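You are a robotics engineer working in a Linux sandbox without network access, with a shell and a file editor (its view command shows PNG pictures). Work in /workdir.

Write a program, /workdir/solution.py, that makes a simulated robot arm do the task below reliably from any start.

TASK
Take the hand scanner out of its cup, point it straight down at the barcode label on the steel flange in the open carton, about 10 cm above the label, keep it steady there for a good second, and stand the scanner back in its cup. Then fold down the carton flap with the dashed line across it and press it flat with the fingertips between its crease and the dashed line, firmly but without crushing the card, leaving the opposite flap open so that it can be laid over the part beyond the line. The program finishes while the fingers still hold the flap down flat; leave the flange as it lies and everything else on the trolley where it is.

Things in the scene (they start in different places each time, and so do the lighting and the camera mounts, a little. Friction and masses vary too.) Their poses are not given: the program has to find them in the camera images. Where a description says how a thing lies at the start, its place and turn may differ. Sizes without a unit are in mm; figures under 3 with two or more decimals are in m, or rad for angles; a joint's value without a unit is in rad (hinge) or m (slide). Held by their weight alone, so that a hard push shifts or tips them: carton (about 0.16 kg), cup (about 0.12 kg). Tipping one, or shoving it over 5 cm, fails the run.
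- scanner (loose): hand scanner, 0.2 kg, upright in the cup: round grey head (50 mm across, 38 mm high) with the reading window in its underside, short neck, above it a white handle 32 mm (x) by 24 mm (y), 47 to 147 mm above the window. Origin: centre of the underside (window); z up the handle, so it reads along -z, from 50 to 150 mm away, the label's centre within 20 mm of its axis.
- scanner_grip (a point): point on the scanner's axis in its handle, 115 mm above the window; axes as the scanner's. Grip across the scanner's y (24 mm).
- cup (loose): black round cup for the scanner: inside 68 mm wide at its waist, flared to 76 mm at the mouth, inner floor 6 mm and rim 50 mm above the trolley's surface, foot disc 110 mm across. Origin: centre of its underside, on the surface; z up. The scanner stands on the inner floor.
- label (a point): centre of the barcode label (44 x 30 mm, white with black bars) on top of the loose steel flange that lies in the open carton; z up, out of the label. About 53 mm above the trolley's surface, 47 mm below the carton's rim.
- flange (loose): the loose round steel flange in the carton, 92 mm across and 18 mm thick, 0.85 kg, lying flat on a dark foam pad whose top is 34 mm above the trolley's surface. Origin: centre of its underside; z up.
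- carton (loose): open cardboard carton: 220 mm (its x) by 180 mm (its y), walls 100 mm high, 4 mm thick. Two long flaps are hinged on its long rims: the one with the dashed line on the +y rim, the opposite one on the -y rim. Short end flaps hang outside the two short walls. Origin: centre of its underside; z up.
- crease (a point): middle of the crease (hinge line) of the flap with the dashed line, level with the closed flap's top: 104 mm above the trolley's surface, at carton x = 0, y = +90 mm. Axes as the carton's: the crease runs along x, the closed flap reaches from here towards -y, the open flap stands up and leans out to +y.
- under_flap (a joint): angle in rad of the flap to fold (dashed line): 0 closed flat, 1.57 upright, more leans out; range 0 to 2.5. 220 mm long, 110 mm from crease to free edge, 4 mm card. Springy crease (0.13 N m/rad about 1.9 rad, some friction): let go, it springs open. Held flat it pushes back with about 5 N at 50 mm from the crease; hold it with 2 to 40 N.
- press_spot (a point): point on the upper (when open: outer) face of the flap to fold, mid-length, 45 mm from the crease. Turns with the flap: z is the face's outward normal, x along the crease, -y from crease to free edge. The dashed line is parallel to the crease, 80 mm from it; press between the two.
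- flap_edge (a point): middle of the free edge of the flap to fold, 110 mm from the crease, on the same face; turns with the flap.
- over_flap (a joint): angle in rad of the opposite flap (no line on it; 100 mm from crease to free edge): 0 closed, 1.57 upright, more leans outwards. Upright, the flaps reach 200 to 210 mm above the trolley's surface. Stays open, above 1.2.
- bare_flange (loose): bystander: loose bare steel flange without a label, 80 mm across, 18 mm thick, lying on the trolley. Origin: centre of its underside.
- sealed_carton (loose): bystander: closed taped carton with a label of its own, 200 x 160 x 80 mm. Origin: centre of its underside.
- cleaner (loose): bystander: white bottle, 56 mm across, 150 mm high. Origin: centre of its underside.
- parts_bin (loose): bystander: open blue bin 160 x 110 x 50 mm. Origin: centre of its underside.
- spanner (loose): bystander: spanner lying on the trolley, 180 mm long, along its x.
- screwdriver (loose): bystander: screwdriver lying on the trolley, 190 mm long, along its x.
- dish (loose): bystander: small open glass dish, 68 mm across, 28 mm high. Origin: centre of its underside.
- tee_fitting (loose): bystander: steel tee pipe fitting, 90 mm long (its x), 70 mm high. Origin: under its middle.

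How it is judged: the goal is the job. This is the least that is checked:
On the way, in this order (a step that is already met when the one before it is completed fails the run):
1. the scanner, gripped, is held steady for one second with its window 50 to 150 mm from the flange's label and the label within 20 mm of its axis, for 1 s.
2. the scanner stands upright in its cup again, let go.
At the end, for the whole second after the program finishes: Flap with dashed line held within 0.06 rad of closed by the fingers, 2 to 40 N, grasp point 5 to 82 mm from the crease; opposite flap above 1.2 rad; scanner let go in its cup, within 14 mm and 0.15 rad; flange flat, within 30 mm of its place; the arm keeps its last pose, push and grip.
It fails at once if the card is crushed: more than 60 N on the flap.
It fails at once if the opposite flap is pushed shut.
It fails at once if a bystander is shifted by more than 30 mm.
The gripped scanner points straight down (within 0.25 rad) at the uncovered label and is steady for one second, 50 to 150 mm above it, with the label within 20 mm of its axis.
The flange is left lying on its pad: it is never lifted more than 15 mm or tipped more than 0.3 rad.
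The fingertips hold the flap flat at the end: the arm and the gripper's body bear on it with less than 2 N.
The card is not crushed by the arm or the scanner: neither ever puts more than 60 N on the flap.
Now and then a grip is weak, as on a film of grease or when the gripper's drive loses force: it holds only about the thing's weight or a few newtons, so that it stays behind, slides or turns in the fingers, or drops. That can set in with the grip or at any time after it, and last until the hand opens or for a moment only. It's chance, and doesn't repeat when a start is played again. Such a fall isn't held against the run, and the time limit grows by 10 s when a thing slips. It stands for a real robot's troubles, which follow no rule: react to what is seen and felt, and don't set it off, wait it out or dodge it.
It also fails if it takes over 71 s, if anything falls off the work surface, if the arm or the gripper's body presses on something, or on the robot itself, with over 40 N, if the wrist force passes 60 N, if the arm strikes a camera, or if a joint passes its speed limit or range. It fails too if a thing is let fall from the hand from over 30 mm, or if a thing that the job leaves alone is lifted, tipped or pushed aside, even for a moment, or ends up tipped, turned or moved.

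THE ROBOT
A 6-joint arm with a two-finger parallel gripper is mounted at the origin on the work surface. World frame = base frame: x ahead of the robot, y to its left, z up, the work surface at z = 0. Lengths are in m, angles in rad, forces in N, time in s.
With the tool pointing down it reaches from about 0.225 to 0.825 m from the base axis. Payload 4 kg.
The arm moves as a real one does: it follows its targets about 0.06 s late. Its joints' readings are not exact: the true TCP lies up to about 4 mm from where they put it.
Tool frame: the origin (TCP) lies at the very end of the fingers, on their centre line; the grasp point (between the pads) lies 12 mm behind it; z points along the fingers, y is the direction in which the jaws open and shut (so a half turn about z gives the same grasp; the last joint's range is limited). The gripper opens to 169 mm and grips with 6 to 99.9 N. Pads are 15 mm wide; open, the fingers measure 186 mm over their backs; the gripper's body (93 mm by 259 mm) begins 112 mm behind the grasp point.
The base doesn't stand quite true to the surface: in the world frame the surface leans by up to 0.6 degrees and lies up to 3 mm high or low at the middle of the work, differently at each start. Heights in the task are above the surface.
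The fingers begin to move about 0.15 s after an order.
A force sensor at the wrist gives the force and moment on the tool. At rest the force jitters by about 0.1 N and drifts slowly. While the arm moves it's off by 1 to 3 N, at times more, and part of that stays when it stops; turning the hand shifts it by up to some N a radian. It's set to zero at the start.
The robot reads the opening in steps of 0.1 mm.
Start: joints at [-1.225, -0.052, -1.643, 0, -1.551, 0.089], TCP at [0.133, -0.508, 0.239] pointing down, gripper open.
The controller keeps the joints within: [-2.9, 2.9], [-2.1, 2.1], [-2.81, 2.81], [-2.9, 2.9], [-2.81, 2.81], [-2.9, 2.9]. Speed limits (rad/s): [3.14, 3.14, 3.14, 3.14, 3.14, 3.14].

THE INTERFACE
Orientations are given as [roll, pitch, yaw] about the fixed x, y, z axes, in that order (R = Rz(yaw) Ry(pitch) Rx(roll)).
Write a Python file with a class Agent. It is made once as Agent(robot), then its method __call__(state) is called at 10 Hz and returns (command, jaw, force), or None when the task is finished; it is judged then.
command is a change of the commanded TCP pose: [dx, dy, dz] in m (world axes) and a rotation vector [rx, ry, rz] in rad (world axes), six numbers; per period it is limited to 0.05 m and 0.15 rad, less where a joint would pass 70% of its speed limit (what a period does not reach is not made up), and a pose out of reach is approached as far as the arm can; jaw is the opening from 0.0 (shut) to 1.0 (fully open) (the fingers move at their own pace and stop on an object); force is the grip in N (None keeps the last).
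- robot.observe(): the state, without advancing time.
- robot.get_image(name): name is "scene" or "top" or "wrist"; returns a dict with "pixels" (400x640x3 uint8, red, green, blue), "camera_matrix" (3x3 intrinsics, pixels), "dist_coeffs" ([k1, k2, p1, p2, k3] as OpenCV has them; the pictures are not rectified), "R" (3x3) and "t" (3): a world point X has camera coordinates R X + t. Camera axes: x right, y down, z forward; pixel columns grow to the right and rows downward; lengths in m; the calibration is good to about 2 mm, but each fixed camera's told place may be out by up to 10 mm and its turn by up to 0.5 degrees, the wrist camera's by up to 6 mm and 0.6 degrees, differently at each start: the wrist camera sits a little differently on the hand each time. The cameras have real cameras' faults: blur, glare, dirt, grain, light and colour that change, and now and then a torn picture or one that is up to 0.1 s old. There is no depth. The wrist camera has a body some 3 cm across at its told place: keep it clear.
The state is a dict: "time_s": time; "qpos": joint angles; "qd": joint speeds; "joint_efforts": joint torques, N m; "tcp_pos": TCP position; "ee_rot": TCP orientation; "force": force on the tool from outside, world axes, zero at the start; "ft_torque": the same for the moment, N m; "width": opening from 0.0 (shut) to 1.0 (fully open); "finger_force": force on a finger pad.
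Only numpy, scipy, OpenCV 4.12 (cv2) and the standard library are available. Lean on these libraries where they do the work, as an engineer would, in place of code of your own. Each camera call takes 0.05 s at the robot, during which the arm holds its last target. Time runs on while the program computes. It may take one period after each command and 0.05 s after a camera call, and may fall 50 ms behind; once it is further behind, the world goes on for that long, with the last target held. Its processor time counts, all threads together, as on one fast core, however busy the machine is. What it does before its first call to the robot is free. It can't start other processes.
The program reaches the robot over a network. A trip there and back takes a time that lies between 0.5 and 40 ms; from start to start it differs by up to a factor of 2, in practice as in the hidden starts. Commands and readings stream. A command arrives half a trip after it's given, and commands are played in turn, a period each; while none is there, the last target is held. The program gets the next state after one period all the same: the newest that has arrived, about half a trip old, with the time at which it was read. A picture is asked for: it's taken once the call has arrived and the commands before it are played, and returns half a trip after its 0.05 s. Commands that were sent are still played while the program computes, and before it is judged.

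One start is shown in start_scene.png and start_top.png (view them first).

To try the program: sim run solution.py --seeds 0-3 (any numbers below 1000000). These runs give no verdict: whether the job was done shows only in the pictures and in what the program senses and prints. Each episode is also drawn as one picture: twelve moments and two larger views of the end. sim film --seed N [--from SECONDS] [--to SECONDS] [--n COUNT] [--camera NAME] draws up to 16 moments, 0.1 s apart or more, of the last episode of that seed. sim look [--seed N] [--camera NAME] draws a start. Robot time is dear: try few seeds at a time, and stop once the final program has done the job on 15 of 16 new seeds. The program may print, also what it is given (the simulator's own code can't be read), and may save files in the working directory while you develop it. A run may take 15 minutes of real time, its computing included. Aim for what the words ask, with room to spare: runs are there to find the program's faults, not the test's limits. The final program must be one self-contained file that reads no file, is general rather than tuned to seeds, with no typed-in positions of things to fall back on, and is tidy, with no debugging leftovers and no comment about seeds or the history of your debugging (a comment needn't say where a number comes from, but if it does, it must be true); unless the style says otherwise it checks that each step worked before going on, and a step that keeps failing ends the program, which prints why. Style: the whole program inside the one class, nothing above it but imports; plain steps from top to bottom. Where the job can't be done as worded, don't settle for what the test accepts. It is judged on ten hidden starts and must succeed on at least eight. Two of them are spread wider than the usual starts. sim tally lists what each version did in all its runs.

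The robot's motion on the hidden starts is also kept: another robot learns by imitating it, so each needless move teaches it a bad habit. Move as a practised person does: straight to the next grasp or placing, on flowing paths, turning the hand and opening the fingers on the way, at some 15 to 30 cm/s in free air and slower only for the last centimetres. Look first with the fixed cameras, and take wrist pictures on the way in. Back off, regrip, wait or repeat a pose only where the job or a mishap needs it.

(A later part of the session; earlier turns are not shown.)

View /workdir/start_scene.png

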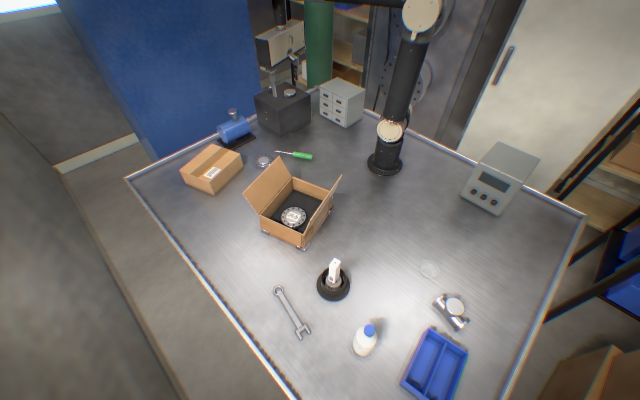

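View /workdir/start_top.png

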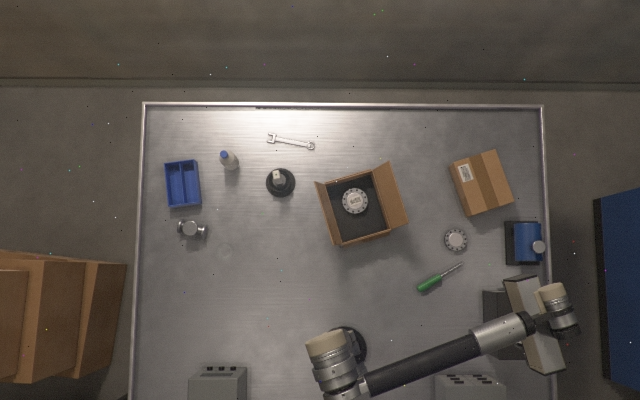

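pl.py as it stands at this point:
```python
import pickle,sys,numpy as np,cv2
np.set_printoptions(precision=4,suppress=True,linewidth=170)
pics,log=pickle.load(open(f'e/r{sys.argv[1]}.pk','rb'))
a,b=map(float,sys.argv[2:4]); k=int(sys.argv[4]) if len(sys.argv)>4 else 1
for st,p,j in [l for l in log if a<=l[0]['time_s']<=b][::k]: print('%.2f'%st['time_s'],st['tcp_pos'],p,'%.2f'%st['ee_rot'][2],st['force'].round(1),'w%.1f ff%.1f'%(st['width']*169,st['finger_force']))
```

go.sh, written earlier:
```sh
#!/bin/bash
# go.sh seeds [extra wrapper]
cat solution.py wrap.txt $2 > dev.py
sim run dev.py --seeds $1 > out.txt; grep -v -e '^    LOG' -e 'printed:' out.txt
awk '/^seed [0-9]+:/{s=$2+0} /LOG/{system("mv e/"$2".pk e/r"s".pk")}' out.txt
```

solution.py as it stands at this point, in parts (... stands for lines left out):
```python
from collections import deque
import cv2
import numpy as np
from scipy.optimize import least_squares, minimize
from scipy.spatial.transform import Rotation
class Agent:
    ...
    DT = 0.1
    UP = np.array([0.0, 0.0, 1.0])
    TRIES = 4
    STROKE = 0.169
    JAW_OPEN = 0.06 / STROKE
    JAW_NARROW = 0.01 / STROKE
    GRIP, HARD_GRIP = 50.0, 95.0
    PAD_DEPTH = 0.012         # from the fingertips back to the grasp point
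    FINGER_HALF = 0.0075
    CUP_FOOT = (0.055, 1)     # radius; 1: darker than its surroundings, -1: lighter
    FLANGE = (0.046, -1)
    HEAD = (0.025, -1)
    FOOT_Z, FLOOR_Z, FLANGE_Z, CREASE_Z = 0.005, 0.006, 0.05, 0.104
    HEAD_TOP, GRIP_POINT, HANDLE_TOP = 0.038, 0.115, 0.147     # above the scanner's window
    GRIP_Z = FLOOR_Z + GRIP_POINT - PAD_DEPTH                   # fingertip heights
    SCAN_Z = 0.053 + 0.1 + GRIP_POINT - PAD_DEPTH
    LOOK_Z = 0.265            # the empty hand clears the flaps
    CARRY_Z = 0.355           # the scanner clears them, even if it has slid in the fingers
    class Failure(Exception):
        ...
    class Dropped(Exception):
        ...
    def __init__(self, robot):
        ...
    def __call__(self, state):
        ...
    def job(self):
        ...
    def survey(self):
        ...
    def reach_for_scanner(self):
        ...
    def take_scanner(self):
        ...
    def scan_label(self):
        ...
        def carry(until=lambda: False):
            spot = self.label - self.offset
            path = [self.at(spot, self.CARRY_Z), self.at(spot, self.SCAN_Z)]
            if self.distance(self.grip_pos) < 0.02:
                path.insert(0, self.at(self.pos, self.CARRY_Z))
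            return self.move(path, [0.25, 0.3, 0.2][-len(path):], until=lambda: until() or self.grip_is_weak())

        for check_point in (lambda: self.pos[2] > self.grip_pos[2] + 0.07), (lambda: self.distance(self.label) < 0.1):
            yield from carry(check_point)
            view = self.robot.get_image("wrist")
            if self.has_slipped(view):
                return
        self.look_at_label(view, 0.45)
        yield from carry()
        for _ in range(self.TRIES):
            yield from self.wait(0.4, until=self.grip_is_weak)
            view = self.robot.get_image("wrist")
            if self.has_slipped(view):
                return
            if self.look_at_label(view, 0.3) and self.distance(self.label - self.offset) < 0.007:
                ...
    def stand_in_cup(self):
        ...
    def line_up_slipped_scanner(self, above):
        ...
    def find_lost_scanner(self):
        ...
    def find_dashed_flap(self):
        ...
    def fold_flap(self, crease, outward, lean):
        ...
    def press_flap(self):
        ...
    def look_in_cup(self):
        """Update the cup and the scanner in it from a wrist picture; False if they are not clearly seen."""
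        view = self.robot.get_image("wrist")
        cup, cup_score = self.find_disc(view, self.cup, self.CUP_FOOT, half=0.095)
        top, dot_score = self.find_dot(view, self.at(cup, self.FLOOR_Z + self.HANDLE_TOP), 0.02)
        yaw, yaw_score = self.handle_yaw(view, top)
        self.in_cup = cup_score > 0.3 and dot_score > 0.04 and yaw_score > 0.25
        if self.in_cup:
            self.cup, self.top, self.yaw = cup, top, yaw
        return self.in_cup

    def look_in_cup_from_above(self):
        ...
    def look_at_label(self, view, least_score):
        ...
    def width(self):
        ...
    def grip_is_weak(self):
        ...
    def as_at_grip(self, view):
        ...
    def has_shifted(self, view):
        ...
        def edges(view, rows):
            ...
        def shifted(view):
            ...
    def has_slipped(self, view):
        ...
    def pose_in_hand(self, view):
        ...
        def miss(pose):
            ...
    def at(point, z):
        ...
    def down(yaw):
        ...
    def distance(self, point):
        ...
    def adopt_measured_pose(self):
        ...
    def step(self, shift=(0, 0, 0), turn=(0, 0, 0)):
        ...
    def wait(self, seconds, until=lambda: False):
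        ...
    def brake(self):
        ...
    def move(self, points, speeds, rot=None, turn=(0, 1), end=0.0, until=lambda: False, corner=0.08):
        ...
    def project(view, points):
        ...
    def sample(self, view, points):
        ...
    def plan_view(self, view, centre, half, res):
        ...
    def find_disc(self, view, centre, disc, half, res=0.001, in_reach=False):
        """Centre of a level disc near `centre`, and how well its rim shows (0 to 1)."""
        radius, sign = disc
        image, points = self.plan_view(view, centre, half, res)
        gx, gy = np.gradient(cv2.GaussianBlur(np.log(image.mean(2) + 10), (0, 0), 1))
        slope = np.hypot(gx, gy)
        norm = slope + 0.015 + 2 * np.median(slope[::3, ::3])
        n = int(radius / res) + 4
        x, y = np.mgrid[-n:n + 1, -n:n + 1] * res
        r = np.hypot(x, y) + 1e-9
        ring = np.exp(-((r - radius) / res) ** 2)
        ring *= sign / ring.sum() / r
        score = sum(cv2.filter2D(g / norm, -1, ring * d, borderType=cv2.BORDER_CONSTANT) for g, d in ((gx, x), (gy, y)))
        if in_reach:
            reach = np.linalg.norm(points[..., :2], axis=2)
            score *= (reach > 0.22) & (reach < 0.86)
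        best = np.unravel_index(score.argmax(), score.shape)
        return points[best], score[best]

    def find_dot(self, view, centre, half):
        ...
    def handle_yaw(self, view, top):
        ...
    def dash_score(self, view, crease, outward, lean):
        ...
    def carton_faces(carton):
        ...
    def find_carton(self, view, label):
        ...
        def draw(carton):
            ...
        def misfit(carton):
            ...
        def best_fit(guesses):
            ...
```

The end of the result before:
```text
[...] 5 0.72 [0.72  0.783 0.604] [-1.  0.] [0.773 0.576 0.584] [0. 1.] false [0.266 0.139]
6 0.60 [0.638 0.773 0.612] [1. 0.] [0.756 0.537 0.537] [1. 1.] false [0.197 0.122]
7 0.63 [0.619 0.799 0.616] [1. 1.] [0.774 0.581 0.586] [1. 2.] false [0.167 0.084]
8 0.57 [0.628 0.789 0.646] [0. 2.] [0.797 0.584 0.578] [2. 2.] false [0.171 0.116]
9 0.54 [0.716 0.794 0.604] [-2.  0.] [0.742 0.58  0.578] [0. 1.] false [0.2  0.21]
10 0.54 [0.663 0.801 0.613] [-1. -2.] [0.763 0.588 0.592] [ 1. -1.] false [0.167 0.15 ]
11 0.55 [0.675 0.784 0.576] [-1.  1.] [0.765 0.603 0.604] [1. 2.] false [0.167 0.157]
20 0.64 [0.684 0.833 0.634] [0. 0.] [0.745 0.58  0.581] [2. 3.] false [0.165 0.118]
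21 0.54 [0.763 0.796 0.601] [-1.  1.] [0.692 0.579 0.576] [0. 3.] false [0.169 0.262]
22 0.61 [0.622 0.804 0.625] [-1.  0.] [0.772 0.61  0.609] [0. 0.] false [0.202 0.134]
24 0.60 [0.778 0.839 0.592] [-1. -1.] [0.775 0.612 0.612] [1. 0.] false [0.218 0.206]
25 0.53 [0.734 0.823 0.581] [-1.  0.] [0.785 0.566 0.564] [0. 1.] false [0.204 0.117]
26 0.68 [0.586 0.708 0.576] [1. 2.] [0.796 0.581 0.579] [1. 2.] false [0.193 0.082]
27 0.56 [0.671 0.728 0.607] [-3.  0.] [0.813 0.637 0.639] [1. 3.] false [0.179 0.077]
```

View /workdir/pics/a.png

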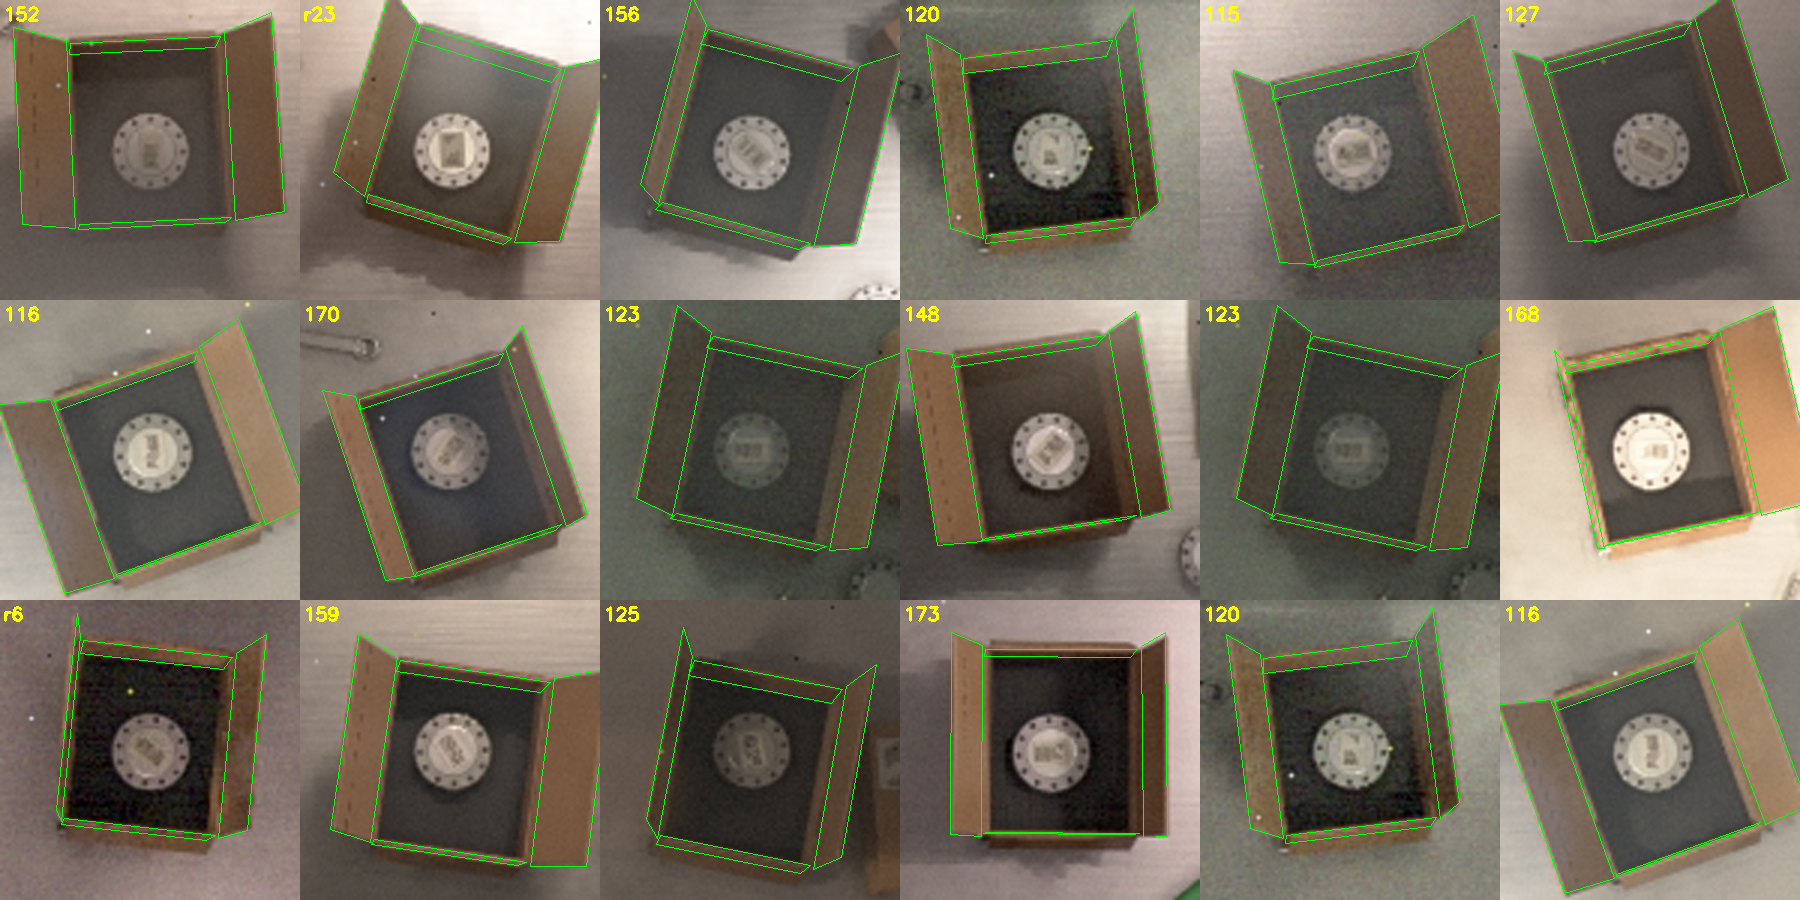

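```bash
cd /workdir; python3 - <<'E'
s=open('solution.py').read()
s=s.replace("self.in_cup = cup_score > 0.3 and","self.in_cup = cup_score > 0.35 and").replace("self.look_at_label(view, 0.3)","self.look_at_label(view, 0.35)")
open('solution.py','w').write(s)
E
sed 's/mode = _os.getpid() % 4/mode = 2/' inj_slip.txt > i2.txt; sed 's/mode = _os.getpid() % 4/mode = 1/' inj_slip.txt > i1.txt
cat >> i1.txt <<'E'
    def find_dashed_flap(s):
        s.carton_views = [dict(v, pixels=v['pixels'] * 0) for v in s.carton_views]
        return (yield from super().find_dashed_flap())
E
./go.sh 15 i2.txt; ./go.sh 23 i1.txt; python3 pl.py 15 7.5 13 2
```

```text
seed 15: ran (29.49 s, 0.6 s of it while the program computed)
  peaks (forces smoothed over 0.04 s; joint_speed as a share of its limit): {'wrist_N': 11.99, 'joint_speed': 0.48}
    INJECT 2
    The grip is failing at 8.5 s; setting the scanner down to grip it anew.
    The scanner has slid 15 mm and turned 0.22 rad in the fingers.
    Done: holding the flap flat with 12 N.
seed 15 drawn, picture: /workdir/pics/film_53_15.png
1 run
seed 23: ran (29.96 s, 0.59 s of it while the program computed)
  peaks (forces smoothed over 0.04 s; joint_speed as a share of its limit): {'wrist_N': 14.35, 'joint_speed': 0.37}
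    INJECT 1
    The grip is failing at 7.5 s; setting the scanner down to grip it anew.
    Done: holding the flap flat with 14 N.
seed 23 drawn, picture: /workdir/pics/film_54_23.png
1 run
7.58 [0.4651 0.4645 0.1223] [0.4681 0.4651 0.1353] 0.62 [-1.  -0.  -2.2] w23.8 ff50.0
7.78 [0.4652 0.4644 0.1373] [0.4681 0.4651 0.1565] 0.62 [-0.4 -0.3 -1.8] w23.8 ff50.0
7.97 [0.466  0.4642 0.1602] [0.4681 0.4651 0.1773] 0.62 [-0.7 -0.  -2.1] w23.8 ff50.0
8.18 [0.4665 0.4641 0.1795] [0.4681 0.4651 0.1859] 0.62 [-0.4  0.2  0.2] w23.8 ff50.0
8.38 [0.4692 0.4622 0.1893] [0.4681 0.4651 0.2012] 0.61 [ 0.8 -0.2 -4.9] w23.8 ff50.0
8.82 [0.4667 0.4631 0.204 ] [0.4715 0.459  0.209 ] 0.62 [-1.   0.7 -1. ] w23.5 ff95.0
9.03 [0.469  0.4565 0.2063] [0.4715 0.459  0.209 ] 0.62 [-0.1 -0.1 -1.3] w23.5 ff95.0
9.28 [0.4691 0.4574 0.2089] [0.4704 0.4582 0.1942] 0.62 [-1.2  0.   0.5] w23.5 ff95.0
9.48 [0.4692 0.4589 0.1936] [0.4693 0.4575 0.1794] 0.62 [-0.3  0.4 -1.3] w23.5 ff95.0
9.68 [0.4699 0.456  0.1785] [0.4693 0.4575 0.1731] 0.61 [-0.   0.2 -3.2] w23.5 ff95.0
9.88 [0.4684 0.4573 0.1749] [0.4693 0.4575 0.1649] 0.62 [ 0.  -0.2 -1.2] w23.5 ff95.0
10.08 [0.4674 0.4571 0.165 ] [0.4693 0.4575 0.1566] 0.62 [ 0.  -0.1 -1.3] w23.5 ff95.0
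10.28 [0.4669 0.457  0.1557] [0.4693 0.4575 0.1484] 0.62 [-0.8 -0.1 -1.4] w23.5 ff95.0
10.48 [0.4672 0.4565 0.1471] [0.4693 0.4575 0.1402] 0.62 [-0.3 -0.1 -1.5] w23.5 ff95.0
10.68 [0.4674 0.4563 0.1388] [0.4693 0.4575 0.1319] 0.62 [-0.3 -0.1 -1.8] w23.5 ff95.0
10.88 [0.4674 0.4562 0.1308] [0.4693 0.4575 0.1269] 0.62 [-0.2 -0.2 -1.8] w23.5 ff95.0
11.08 [0.4674 0.4562 0.1265] [0.4693 0.4575 0.1239] 0.62 [-0.5 -0.  -1.5] w23.5 ff95.0
11.28 [0.4675 0.4563 0.1237] [0.4693 0.4575 0.1209] 0.62 [-0.3 -0.1 -1.3] w23.5 ff95.0
11.48 [0.4673 0.456  0.1231] [0.4693 0.4575 0.1209] 0.62 [-1.1 -0.8  8.8] w23.5 ff95.0
11.68 [0.4676 0.4563 0.1214] [0.4673 0.4581 0.1209] 0.62 [-0.3 -0.3  0.3] w48.8 ff0.0
11.95 [0.4678 0.4545 0.116 ] [0.463  0.4595 0.1134] 0.61 [ 0.3  0.3 -0.3] w60.0 ff0.0
12.15 [0.4601 0.4563 0.111 ] [0.463  0.4595 0.109 ] 0.61 [-1.2 -0.8 -0.2] w60.0 ff0.0
12.35 [0.4618 0.4577 0.1086] [0.463  0.4595 0.109 ] 0.61 [-0.4 -0.1  0.5] w55.9 ff0.0
12.55 [0.4619 0.4577 0.1086] [0.463  0.4595 0.1126] 0.61 [-0.1 -0.7 -2.3] w23.8 ff49.7
12.81 [0.4601 0.4566 0.1126] [0.463  0.4595 0.1412] 0.62 [-0.3  0.1 -4.1] w23.8 ff49.7
```

```bash
cd /workdir; sed -n 1,300p solution.py
```

View /workdir/pics/film_54_23.png

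```text
from collections import deque

import cv2
import numpy as np
from scipy.optimize import least_squares, minimize
from scipy.spatial.transform import Rotation


class Agent:
    """Scan the flange's label, stand the scanner back in its cup, fold the dashed flap and hold it flat.

    The steps are generators that yield one command per period. The overhead camera gives the
    layout; wrist pictures taken on the way in correct it. Units: m, rad, N, s.
    """

    DT = 0.1
    UP = np.array([0.0, 0.0, 1.0])
    TRIES = 4

    STROKE = 0.169
    JAW_OPEN = 0.06 / STROKE
    JAW_NARROW = 0.01 / STROKE
    GRIP, HARD_GRIP = 50.0, 95.0
    PAD_DEPTH = 0.012         # from the fingertips back to the grasp point
    FINGER_HALF = 0.0075

    CUP_FOOT = (0.055, 1)     # radius; 1: darker than its surroundings, -1: lighter
    FLANGE = (0.046, -1)
    HEAD = (0.025, -1)
    FOOT_Z, FLOOR_Z, FLANGE_Z, CREASE_Z = 0.005, 0.006, 0.05, 0.104
    HEAD_TOP, GRIP_POINT, HANDLE_TOP = 0.038, 0.115, 0.147     # above the scanner's window

    GRIP_Z = FLOOR_Z + GRIP_POINT - PAD_DEPTH                   # fingertip heights
    SCAN_Z = 0.053 + 0.1 + GRIP_POINT - PAD_DEPTH
    LOOK_Z = 0.265            # the empty hand clears the flaps
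    CARRY_Z = 0.355           # the scanner clears them, even if it has slid in the fingers

    class Failure(Exception):
        """A step cannot be done; ends the program."""

    class Dropped(Exception):
        """The scanner has left the fingers."""

    def __init__(self, robot):
        cv2.setNumThreads(1)
        self.robot = robot
        self.jaw, self.grip = self.JAW_OPEN, self.GRIP
        self.velocity, self.idle = np.zeros(3), 0
        self.holding = self.scanned = self.in_cup = False
        self.carton_views = []
        self.felt = deque(maxlen=9)       # the latest upward forces on the hand
        self.steps = self.job()

    def __call__(self, state):
        self.state = state
        self.felt.append(state["force"][2])
        try:
            return next(self.steps, None)
        except self.Failure as why:
            print(f"Stopped at {state['time_s']:.1f} s: {why}.")
            return None

    # ------------------------------------------------------------------ the job

    def job(self):
        self.adopt_measured_pose()
        self.survey()
        yield from self.reach_for_scanner()
        for _ in range(self.TRIES):
            try:
                yield from self.take_scanner()
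                if not self.scanned:
                    yield from self.scan_label()
                yield from self.stand_in_cup()
            except self.Dropped:
                print(f"Lost the scanner at {self.state['time_s']:.1f} s; looking for it.")
                yield from self.find_lost_scanner()
            if self.scanned and self.in_cup:
                break
        else:
            raise self.Failure("the scanner keeps slipping")
        crease, outward, lean = yield from self.find_dashed_flap()
        yield from self.fold_flap(crease, outward, lean)
        yield from self.press_flap()

    def survey(self):
        """Find the cup, the flange and the carton from above."""
        for _ in range(self.TRIES):
            shots = [self.robot.get_image("top") for _ in range(3)]
            view = dict(shots[0], pixels=np.sort([shot["pixels"] for shot in shots], axis=0)[1])
            found = []
            for disc, z in (self.CUP_FOOT, self.FOOT_Z), (self.FLANGE, self.FLANGE_Z):
                rough, _ = self.find_disc(view, [0.45, 0, z], disc, half=0.66, res=0.004, in_reach=True)
                found.append(self.find_disc(view, rough, disc, half=0.07))
            (self.cup, cup_score), (self.label, label_score) = found
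            self.carton, carton_score = self.find_carton(view, self.label)
            if min(cup_score, label_score, carton_score) > 0.35:
                self.label_from_cup = self.label - self.cup
                self.carton[:2] -= self.label[:2]       # kept relative to the label
                return
        raise self.Failure("the overhead camera does not show the cup and the open carton")

    def reach_for_scanner(self):
        """Cross to the cup, finding the handle with the wrist camera on the way in."""
        self.top = self.at(self.cup, self.FLOOR_Z + self.HANDLE_TOP)
        self.yaw = np.arctan2(self.cup[1], self.cup[0]) / 2
        for near, turned_by in (0.11, 0.8), (0.02, 1.5):
            path = [self.at(self.top, z) for z in (self.LOOK_Z, 0.17, self.GRIP_Z)]
            yield from self.move(path, [0.3, 0.18, 0.12], self.down(self.yaw), turn=(0, turned_by),
                                 until=lambda: self.distance(self.top) < near)
            seen = self.look_in_cup()
        if not seen and not (yield from self.look_in_cup_from_above()):
            raise self.Failure("the wrist camera does not show the scanner in its cup")
        self.label = self.cup + self.label_from_cup

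    def take_scanner(self):
        """Grip the handle and note where it sits in the hand."""
        grasp = self.top - (self.HANDLE_TOP - self.GRIP_POINT + self.PAD_DEPTH) * self.UP
        path = [self.at(grasp, min(self.pos[2], self.top[2] + 0.025)), grasp]
        yield from self.move(path, [0.18, 0.12], self.down(self.yaw))
        self.jaw, self.grip = 0.0, self.GRIP
        yield from self.wait(1.0, until=lambda: self.state["finger_force"] > 0.8 * self.GRIP)
        if self.width() < 0.015:
            raise self.Dropped
        self.grip_view, self.grip_pos, self.grip_rot = self.robot.get_image("wrist"), self.pos, self.rot
        top, score = self.find_dot(self.grip_view, self.top, 0.02)
        self.grip_top = top if score > 0.04 else self.top
        self.offset = self.at(self.grip_top - self.pos, 0)
        cup, score = self.find_disc(self.grip_view, self.cup, self.CUP_FOOT, half=0.075)
        if score > 0.35:
            self.cup = cup
        self.holding = True

    def scan_label(self):
        """Carry the scanner to the label and hold it there. Gives up at once if the grip fails."""
        def carry(until=lambda: False):
            spot = self.label - self.offset
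            path = [self.at(spot, self.CARRY_Z), self.at(spot, self.SCAN_Z)]
            if self.distance(self.grip_pos) < 0.02:
                path.insert(0, self.at(self.pos, self.CARRY_Z))
            return self.move(path, [0.25, 0.3, 0.2][-len(path):], until=lambda: until() or self.grip_is_weak())

        for check_point in (lambda: self.pos[2] > self.grip_pos[2] + 0.07), (lambda: self.distance(self.label) < 0.1):
            yield from carry(check_point)
            view = self.robot.get_image("wrist")
            if self.has_slipped(view):
                return
        self.look_at_label(view, 0.45)
        yield from carry()
        for _ in range(self.TRIES):
            yield from self.wait(0.4, until=self.grip_is_weak)
            view = self.robot.get_image("wrist")
            if self.has_slipped(view):
                return
            if self.look_at_label(view, 0.35) and self.distance(self.label - self.offset) < 0.007:
                break
            yield from self.move([self.at(self.label - self.offset, self.SCAN_Z)], [0.1])
        else:
            raise self.Failure("the scanner cannot be brought over the label")
        yield from self.wait(1.1, until=self.grip_is_weak)
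        view = self.robot.get_image("wrist")
        self.carton_views.append(view)
        self.scanned = not self.has_slipped(view)

    def stand_in_cup(self):
        """Carry the scanner back, lower it until it stands and let go."""
        yield from self.brake()
        spot = self.at(self.cup - self.offset, self.GRIP_Z)
        above = spot + 0.1 * self.UP
        if self.distance(spot) > 0.03:
            path = [self.at(self.pos, self.CARRY_Z), self.at(spot, self.CARRY_Z), spot]
            yield from self.move(path, [0.2, 0.3, 0.2], until=lambda: self.pos[2] < above[2] + 0.04 and self.distance(spot) < 0.01)
        askew = self.has_shifted(self.robot.get_image("wrist"))
        for _ in range(self.TRIES):
            if askew:
                spot = yield from self.line_up_slipped_scanner(above)
            hanging = np.median(self.felt)
            push = lambda: self.felt[-1] - hanging
            yield from self.move([spot + 0.004 * self.UP], [0.04 if askew else 0.13], end=0.02, until=lambda: push() > 8)
            while push() < 4 and self.pos[2] > spot[2] - 0.004:
                yield self.step(-0.0015 * self.UP)
            askew = self.state["tcp_pos"][2] > spot[2] + 0.02
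            self.velocity = np.zeros(3)
            if not askew:
                break
        else:
            raise self.Failure("the scanner keeps catching on the cup")

        self.holding, self.jaw = False, self.JAW_OPEN
        yield from self.wait(1.0, until=lambda: self.width() > 0.04)
        top, score = self.find_dot(self.robot.get_image("wrist"), self.at(self.cup, self.FLOOR_Z + self.HANDLE_TOP), 0.025)
        self.in_cup = score > 0.04 and np.linalg.norm((top - self.cup)[:2]) < 0.012
        self.top = top
        if not self.in_cup:
            raise self.Dropped

    def line_up_slipped_scanner(self, above):
        """Measure how the scanner now hangs and bring it upright over the cup; returns where the fingertips must go."""
        yield from self.brake()
        yield from self.move([above], [0.15])
        yield from self.wait(0.2)
        slide, tilt = self.pose_in_hand(self.robot.get_image("wrist"))
        print(f"The scanner has slid {1000 * slide:.0f} mm and turned {tilt:.2f} rad in the fingers.")
        upright = self.grip_rot * Rotation.from_euler("y", -tilt)
        grasp_point = self.at(self.cup - self.offset, self.FLOOR_Z + self.GRIP_POINT + slide)
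        spot = grasp_point + upright.apply([0, 0, self.PAD_DEPTH])
        yield from self.move([spot + 0.055 * self.UP], [0.1], upright)
        return spot

    def find_lost_scanner(self):
        self.holding, self.in_cup, self.jaw = False, False, self.JAW_OPEN
        yield from self.brake()
        if not (yield from self.look_in_cup_from_above()):
            raise self.Failure("the scanner is not in its cup")

    def find_dashed_flap(self):
        """Tell the flaps apart; returns the dashed one's crease, its outward direction and its angle."""
        x, y, yaw, *leans = self.carton
        centre = self.at(self.label + [x, y, 0], self.CREASE_Z)
        across = np.array([-np.sin(yaw), np.cos(yaw), 0])
        flaps = [(centre + 0.09 * outward, outward, lean) for outward, lean in zip((across, -across), leans)]
        for attempt in range(self.TRIES):
            scores = [max(self.dash_score(view, *flap) for view in self.carton_views) for flap in flaps]
            if max(scores) > max(0.018, 1.5 * min(scores)) or attempt > 0 and max(scores) > 2 * min(scores):
                return flaps[np.argmax(scores)]
            path = [self.at(self.pos, self.LOOK_Z), self.at(centre, self.LOOK_Z)]
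            yield from self.move(path, [0.22, 0.3], self.down(yaw), turn=(1, 2), corner=0.05)
            self.carton_views = [self.robot.get_image("wrist")]
        raise self.Failure("neither flap clearly shows a dashed line")

    def fold_flap(self, crease, outward, lean):
        """Come at the flap from outside, both fingertips abreast, and follow its swing down."""
        radius = 0.055
        hinge = crease - 0.003 * outward + self.FINGER_HALF * outward
        start = hinge + (0.025 - 0.11 * np.cos(lean)) * outward + (radius + 0.005) * self.UP
        arc = [hinge + radius * (np.sin(a) * self.UP - np.cos(a) * outward) for a in np.linspace(np.pi / 2, 0.12, 12)]
        heading = np.arctan2(outward[1], outward[0])
        abreast = min((self.down(heading + a) for a in (0, np.pi)), key=lambda r: (r * self.rot.inv()).magnitude())

        clear = self.FLOOR_Z + self.HANDLE_TOP + 0.015
        if (self.pos - start) @ outward > 0:
            path, speeds = [self.at(self.pos, max(0.205, self.pos[2])), start], [0.22, 0.3]
        else:
            path, speeds = [self.at(self.pos, self.LOOK_Z), self.at(start, self.LOOK_Z), start], [0.22, 0.3, 0.2]
        yield from self.move(path, speeds, until=lambda: self.pos[2] > clear, corner=0.05)
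        self.jaw = self.JAW_NARROW
        yield from self.move(path, speeds, abreast, turn=(0, len(path)), end=0.12)
        self.free_force = np.median(self.felt)
        jammed = lambda: np.linalg.norm(self.state["force"]) > 20
        yield from self.move(arc, [0.12] + [0.1] * 11, end=0.02, until=jammed)
        if jammed():
            raise self.Failure("the flap does not give way")

    def press_flap(self):
        """Go on down until the flap stops on the carton, and lean on it with well over its spring's force."""
        push = lambda: self.felt[-1] - self.free_force
        while push() < 9:
            if self.pos[2] < self.CREASE_Z - 0.018:
                raise self.Failure("the fingers have missed the flap")
            yield self.step(-0.0012 * self.UP)
        yield from self.wait(0.3)
        for _ in range(10):
            if 11 < push() < 24:
                break
            yield self.step(np.clip((push() - 15) / 6000, -0.001, 0.001) * self.UP)
            yield from self.wait(0.2)
        else:
            raise self.Failure(f"the push on the flap does not settle ({push():.0f} N)")
        if abs(self.state["tcp_pos"][2] - self.CREASE_Z) > 0.012:
            raise self.Failure("the flap has stopped short of flat")
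        print(f"Done: holding the flap flat with {push():.0f} N.")

    # ------------------------------------------------------------------ checks

    def look_in_cup(self):
        """Update the cup and the scanner in it from a wrist picture; False if they are not clearly seen."""
        view = self.robot.get_image("wrist")
        cup, cup_score = self.find_disc(view, self.cup, self.CUP_FOOT, half=0.095)
        top, dot_score = self.find_dot(view, self.at(cup, self.FLOOR_Z + self.HANDLE_TOP), 0.02)
        yaw, yaw_score = self.handle_yaw(view, top)
        self.in_cup = cup_score > 0.35 and dot_score > 0.04 and yaw_score > 0.25
        if self.in_cup:
            self.cup, self.top, self.yaw = cup, top, yaw
        return self.in_cup

    def look_in_cup_from_above(self):
        above = self.at(self.cup, self.LOOK_Z)
        yield from self.brake()
        yield from self.move([self.at(self.pos, max(self.pos[2], self.LOOK_Z)), above], [0.25, 0.25], self.down(self.yaw), turn=(1, 2))
        for _ in range(self.TRIES):
            yield from self.wait(0.1)
            if self.look_in_cup():
                return True
        return False

    def look_at_label(self, view, least_score):
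        """The label lies at the flange's centre."""
        self.carton_views.append(view)
        label, score = self.find_disc(view, self.label, self.FLANGE, half=0.085)
        if score > least_score:
```

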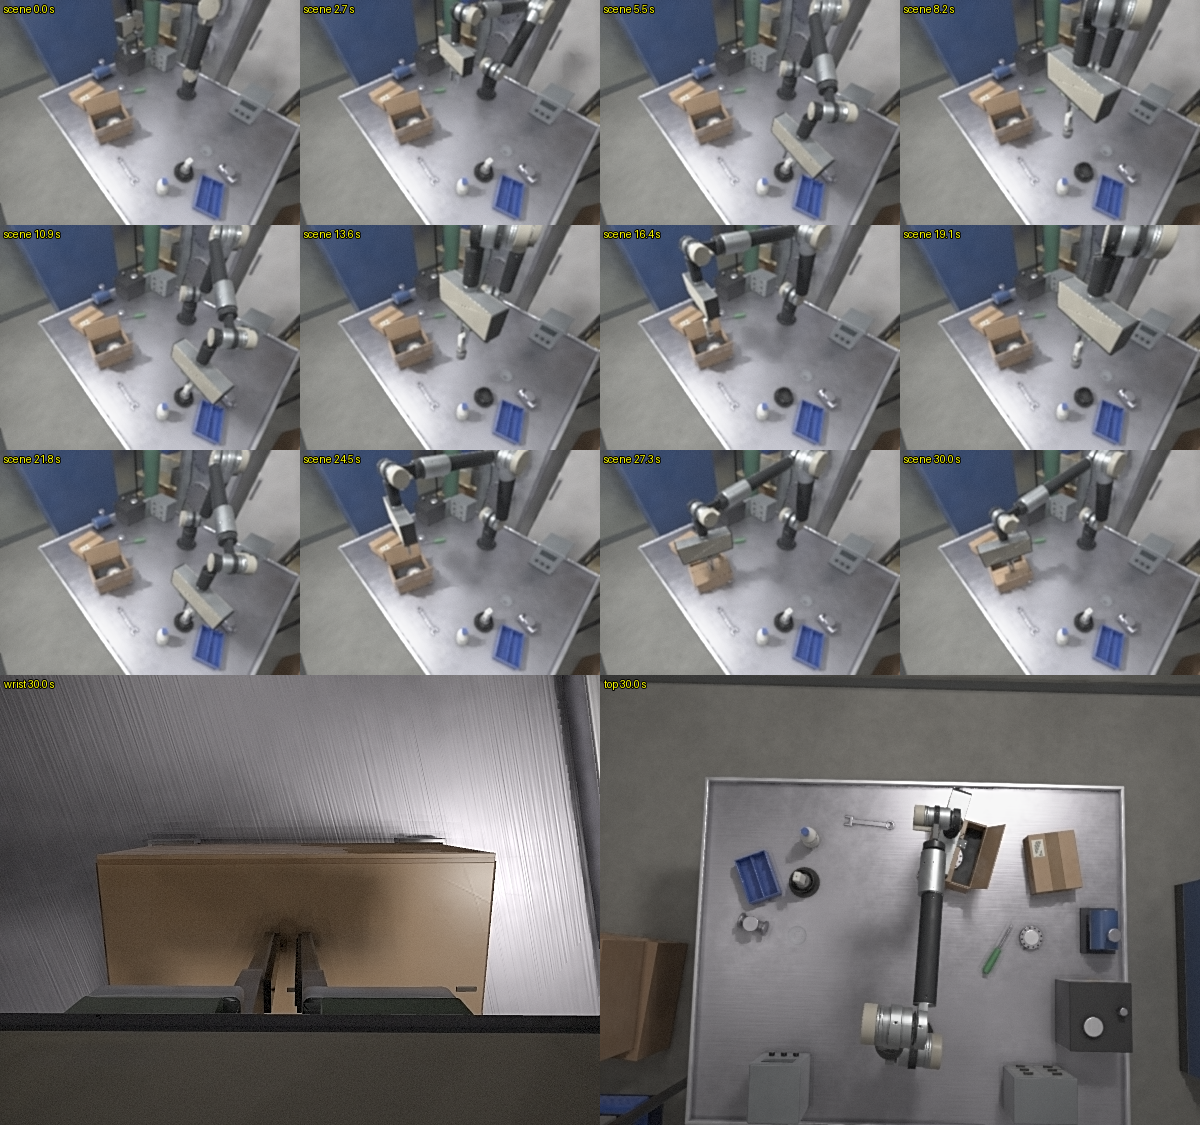

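```bash
cd /workdir; python3 - <<'E'
s=open('solution.py').read()
def rep(a,b):
    global s
    assert a in s,a
    s=s.replace(a,b)
rep("""[0.04 if askew else 0.13], end=0.02, until=lambda: push() > 8)""","""[0.04 if askew else 0.13], end=0.02,
                                 until=lambda: self.pos[2] < above[2] and push() > 8)""")
rep("    TRIES = 4\n","    TRIES = 4\n    REACH = (0.22, 0.86)      # things are searched for between these distances from the base\n")
rep("rough, _ = self.find_disc(view, [0.45, 0, z], disc, half=0.66, res=0.004, in_reach=True)","ahead = [self.REACH[1] / 2, 0, z]\n                rough, _ = self.find_disc(view, ahead, disc, half=0.7, res=0.004, in_reach=True)")
rep("(reach > 0.22) & (reach < 0.86)","(reach > self.REACH[0]) & (reach < self.REACH[1])")
rep("    def find_lost_scanner(self):\n",'    def find_lost_scanner(self):\n        """A scanner that stayed behind in the cup or fell back into it can be taken again."""\n')
rep('"the scanner is not in its cup"','"the scanner has fallen outside its cup, where it cannot be taken again"')
open('solution.py','w').write(s)
E
python3 t5.py | head -6; sim run solution.py --seeds 200-207
```

```text
1 [('144', 0.53), ('156', 0.53), ('161', 0.53), ('121', 0.57), ('162', 0.58), ('120', 0.59), ('115', 0.59)]
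2 [('123', 0.52), ('134', 0.57), ('162', 0.6), ('r2', 0.61), ('r9', 0.61), ('r6', 0.63), ('142', 0.64)]
3 [('152', 0.71), ('r23', 0.72), ('156', 0.74), ('120', 0.74), ('115', 0.78), ('127', 0.79), ('116', 0.8)]
4 [('123', 0.7), ('152', 0.71), ('r23', 0.72), ('120', 0.72), ('156', 0.74), ('115', 0.78), ('148', 0.78)]
[ 0.343  0.129  0.408 -0.306 -0.366  1.655  1.629] [0.644 0.47  0.691 0.04  0.343 2.21  2.13 ]
152 0.71 0.71 [-0.    -0.     0.002  0.004 -0.007]
seed 200: ran (20.59 s, 0.59 s of it while the program computed)
  peaks (forces smoothed over 0.04 s; joint_speed as a share of its limit): {'wrist_N': 14.98, 'joint_speed': 0.41}
  printed:
    Done: holding the flap flat with 14 N.
seed 201: ran (30.97 s, 0.57 s of it while the program computed)
  peaks (forces smoothed over 0.04 s; joint_speed as a share of its limit): {'wrist_N': 12.89, 'joint_speed': 0.41}
  printed:
    The grip is failing at 9.8 s; setting the scanner down to grip it anew.
    Done: holding the flap flat with 12 N.
seed 202: ran (26.32 s, 0.73 s of it while the program computed)
  peaks (forces smoothed over 0.04 s; joint_speed as a share of its limit): {'wrist_N': 13.85, 'joint_speed': 0.42}
  printed:
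    The grip is failing at 6.0 s; setting the scanner down to grip it anew.
    Lost the scanner at 6.8 s; looking for it.
    Done: holding the flap flat with 14 N.
seed 203: ran (22.11 s, 0.8 s of it while the program computed)
  peaks (forces smoothed over 0.04 s; joint_speed as a share of its limit): {'wrist_N': 15.1, 'joint_speed': 0.35}
  printed:
    Done: holding the flap flat with 15 N.
seed 204: ran (22.62 s, 0.68 s of it while the program computed)
  peaks (forces smoothed over 0.04 s; joint_speed as a share of its limit): {'wrist_N': 16.82, 'joint_speed': 0.42}
  printed:
    Done: holding the flap flat with 16 N.
seed 205: ran (22.82 s, 0.53 s of it while the program computed)
  peaks (forces smoothed over 0.04 s; joint_speed as a share of its limit): {'wrist_N': 13.7, 'joint_speed': 0.38}
  printed:
    Done: holding the flap flat with 13 N.
seed 206: ran (21.79 s, 0.82 s of it while the program computed)
  peaks (forces smoothed over 0.04 s; joint_speed as a share of its limit): {'wrist_N': 14.37, 'joint_speed': 0.49}
  printed:
    Done: holding the flap flat with 13 N.
seed 207: ran (20.98 s, 0.8 s of it while the program computed)
  peaks (forces smoothed over 0.04 s; joint_speed as a share of its limit): {'wrist_N': 12.5, 'joint_speed': 0.36}
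  printed:
    Done: holding the flap flat with 12 N.
seed 200 drawn, picture: /workdir/pics/film_62_200.png
seed 201 drawn, picture: /workdir/pics/film_62_201.png
seed 202 drawn, picture: /workdir/pics/film_62_202.png
seed 203 drawn, picture: /workdir/pics/film_62_203.png
seed 204 drawn, picture: /workdir/pics/film_62_204.png
seed 205 drawn, picture: /workdir/pics/film_62_205.png
seed 206 drawn, picture: /workdir/pics/film_62_206.png
seed 207 drawn, picture: /workdir/pics/film_62_207.png
8 run
```

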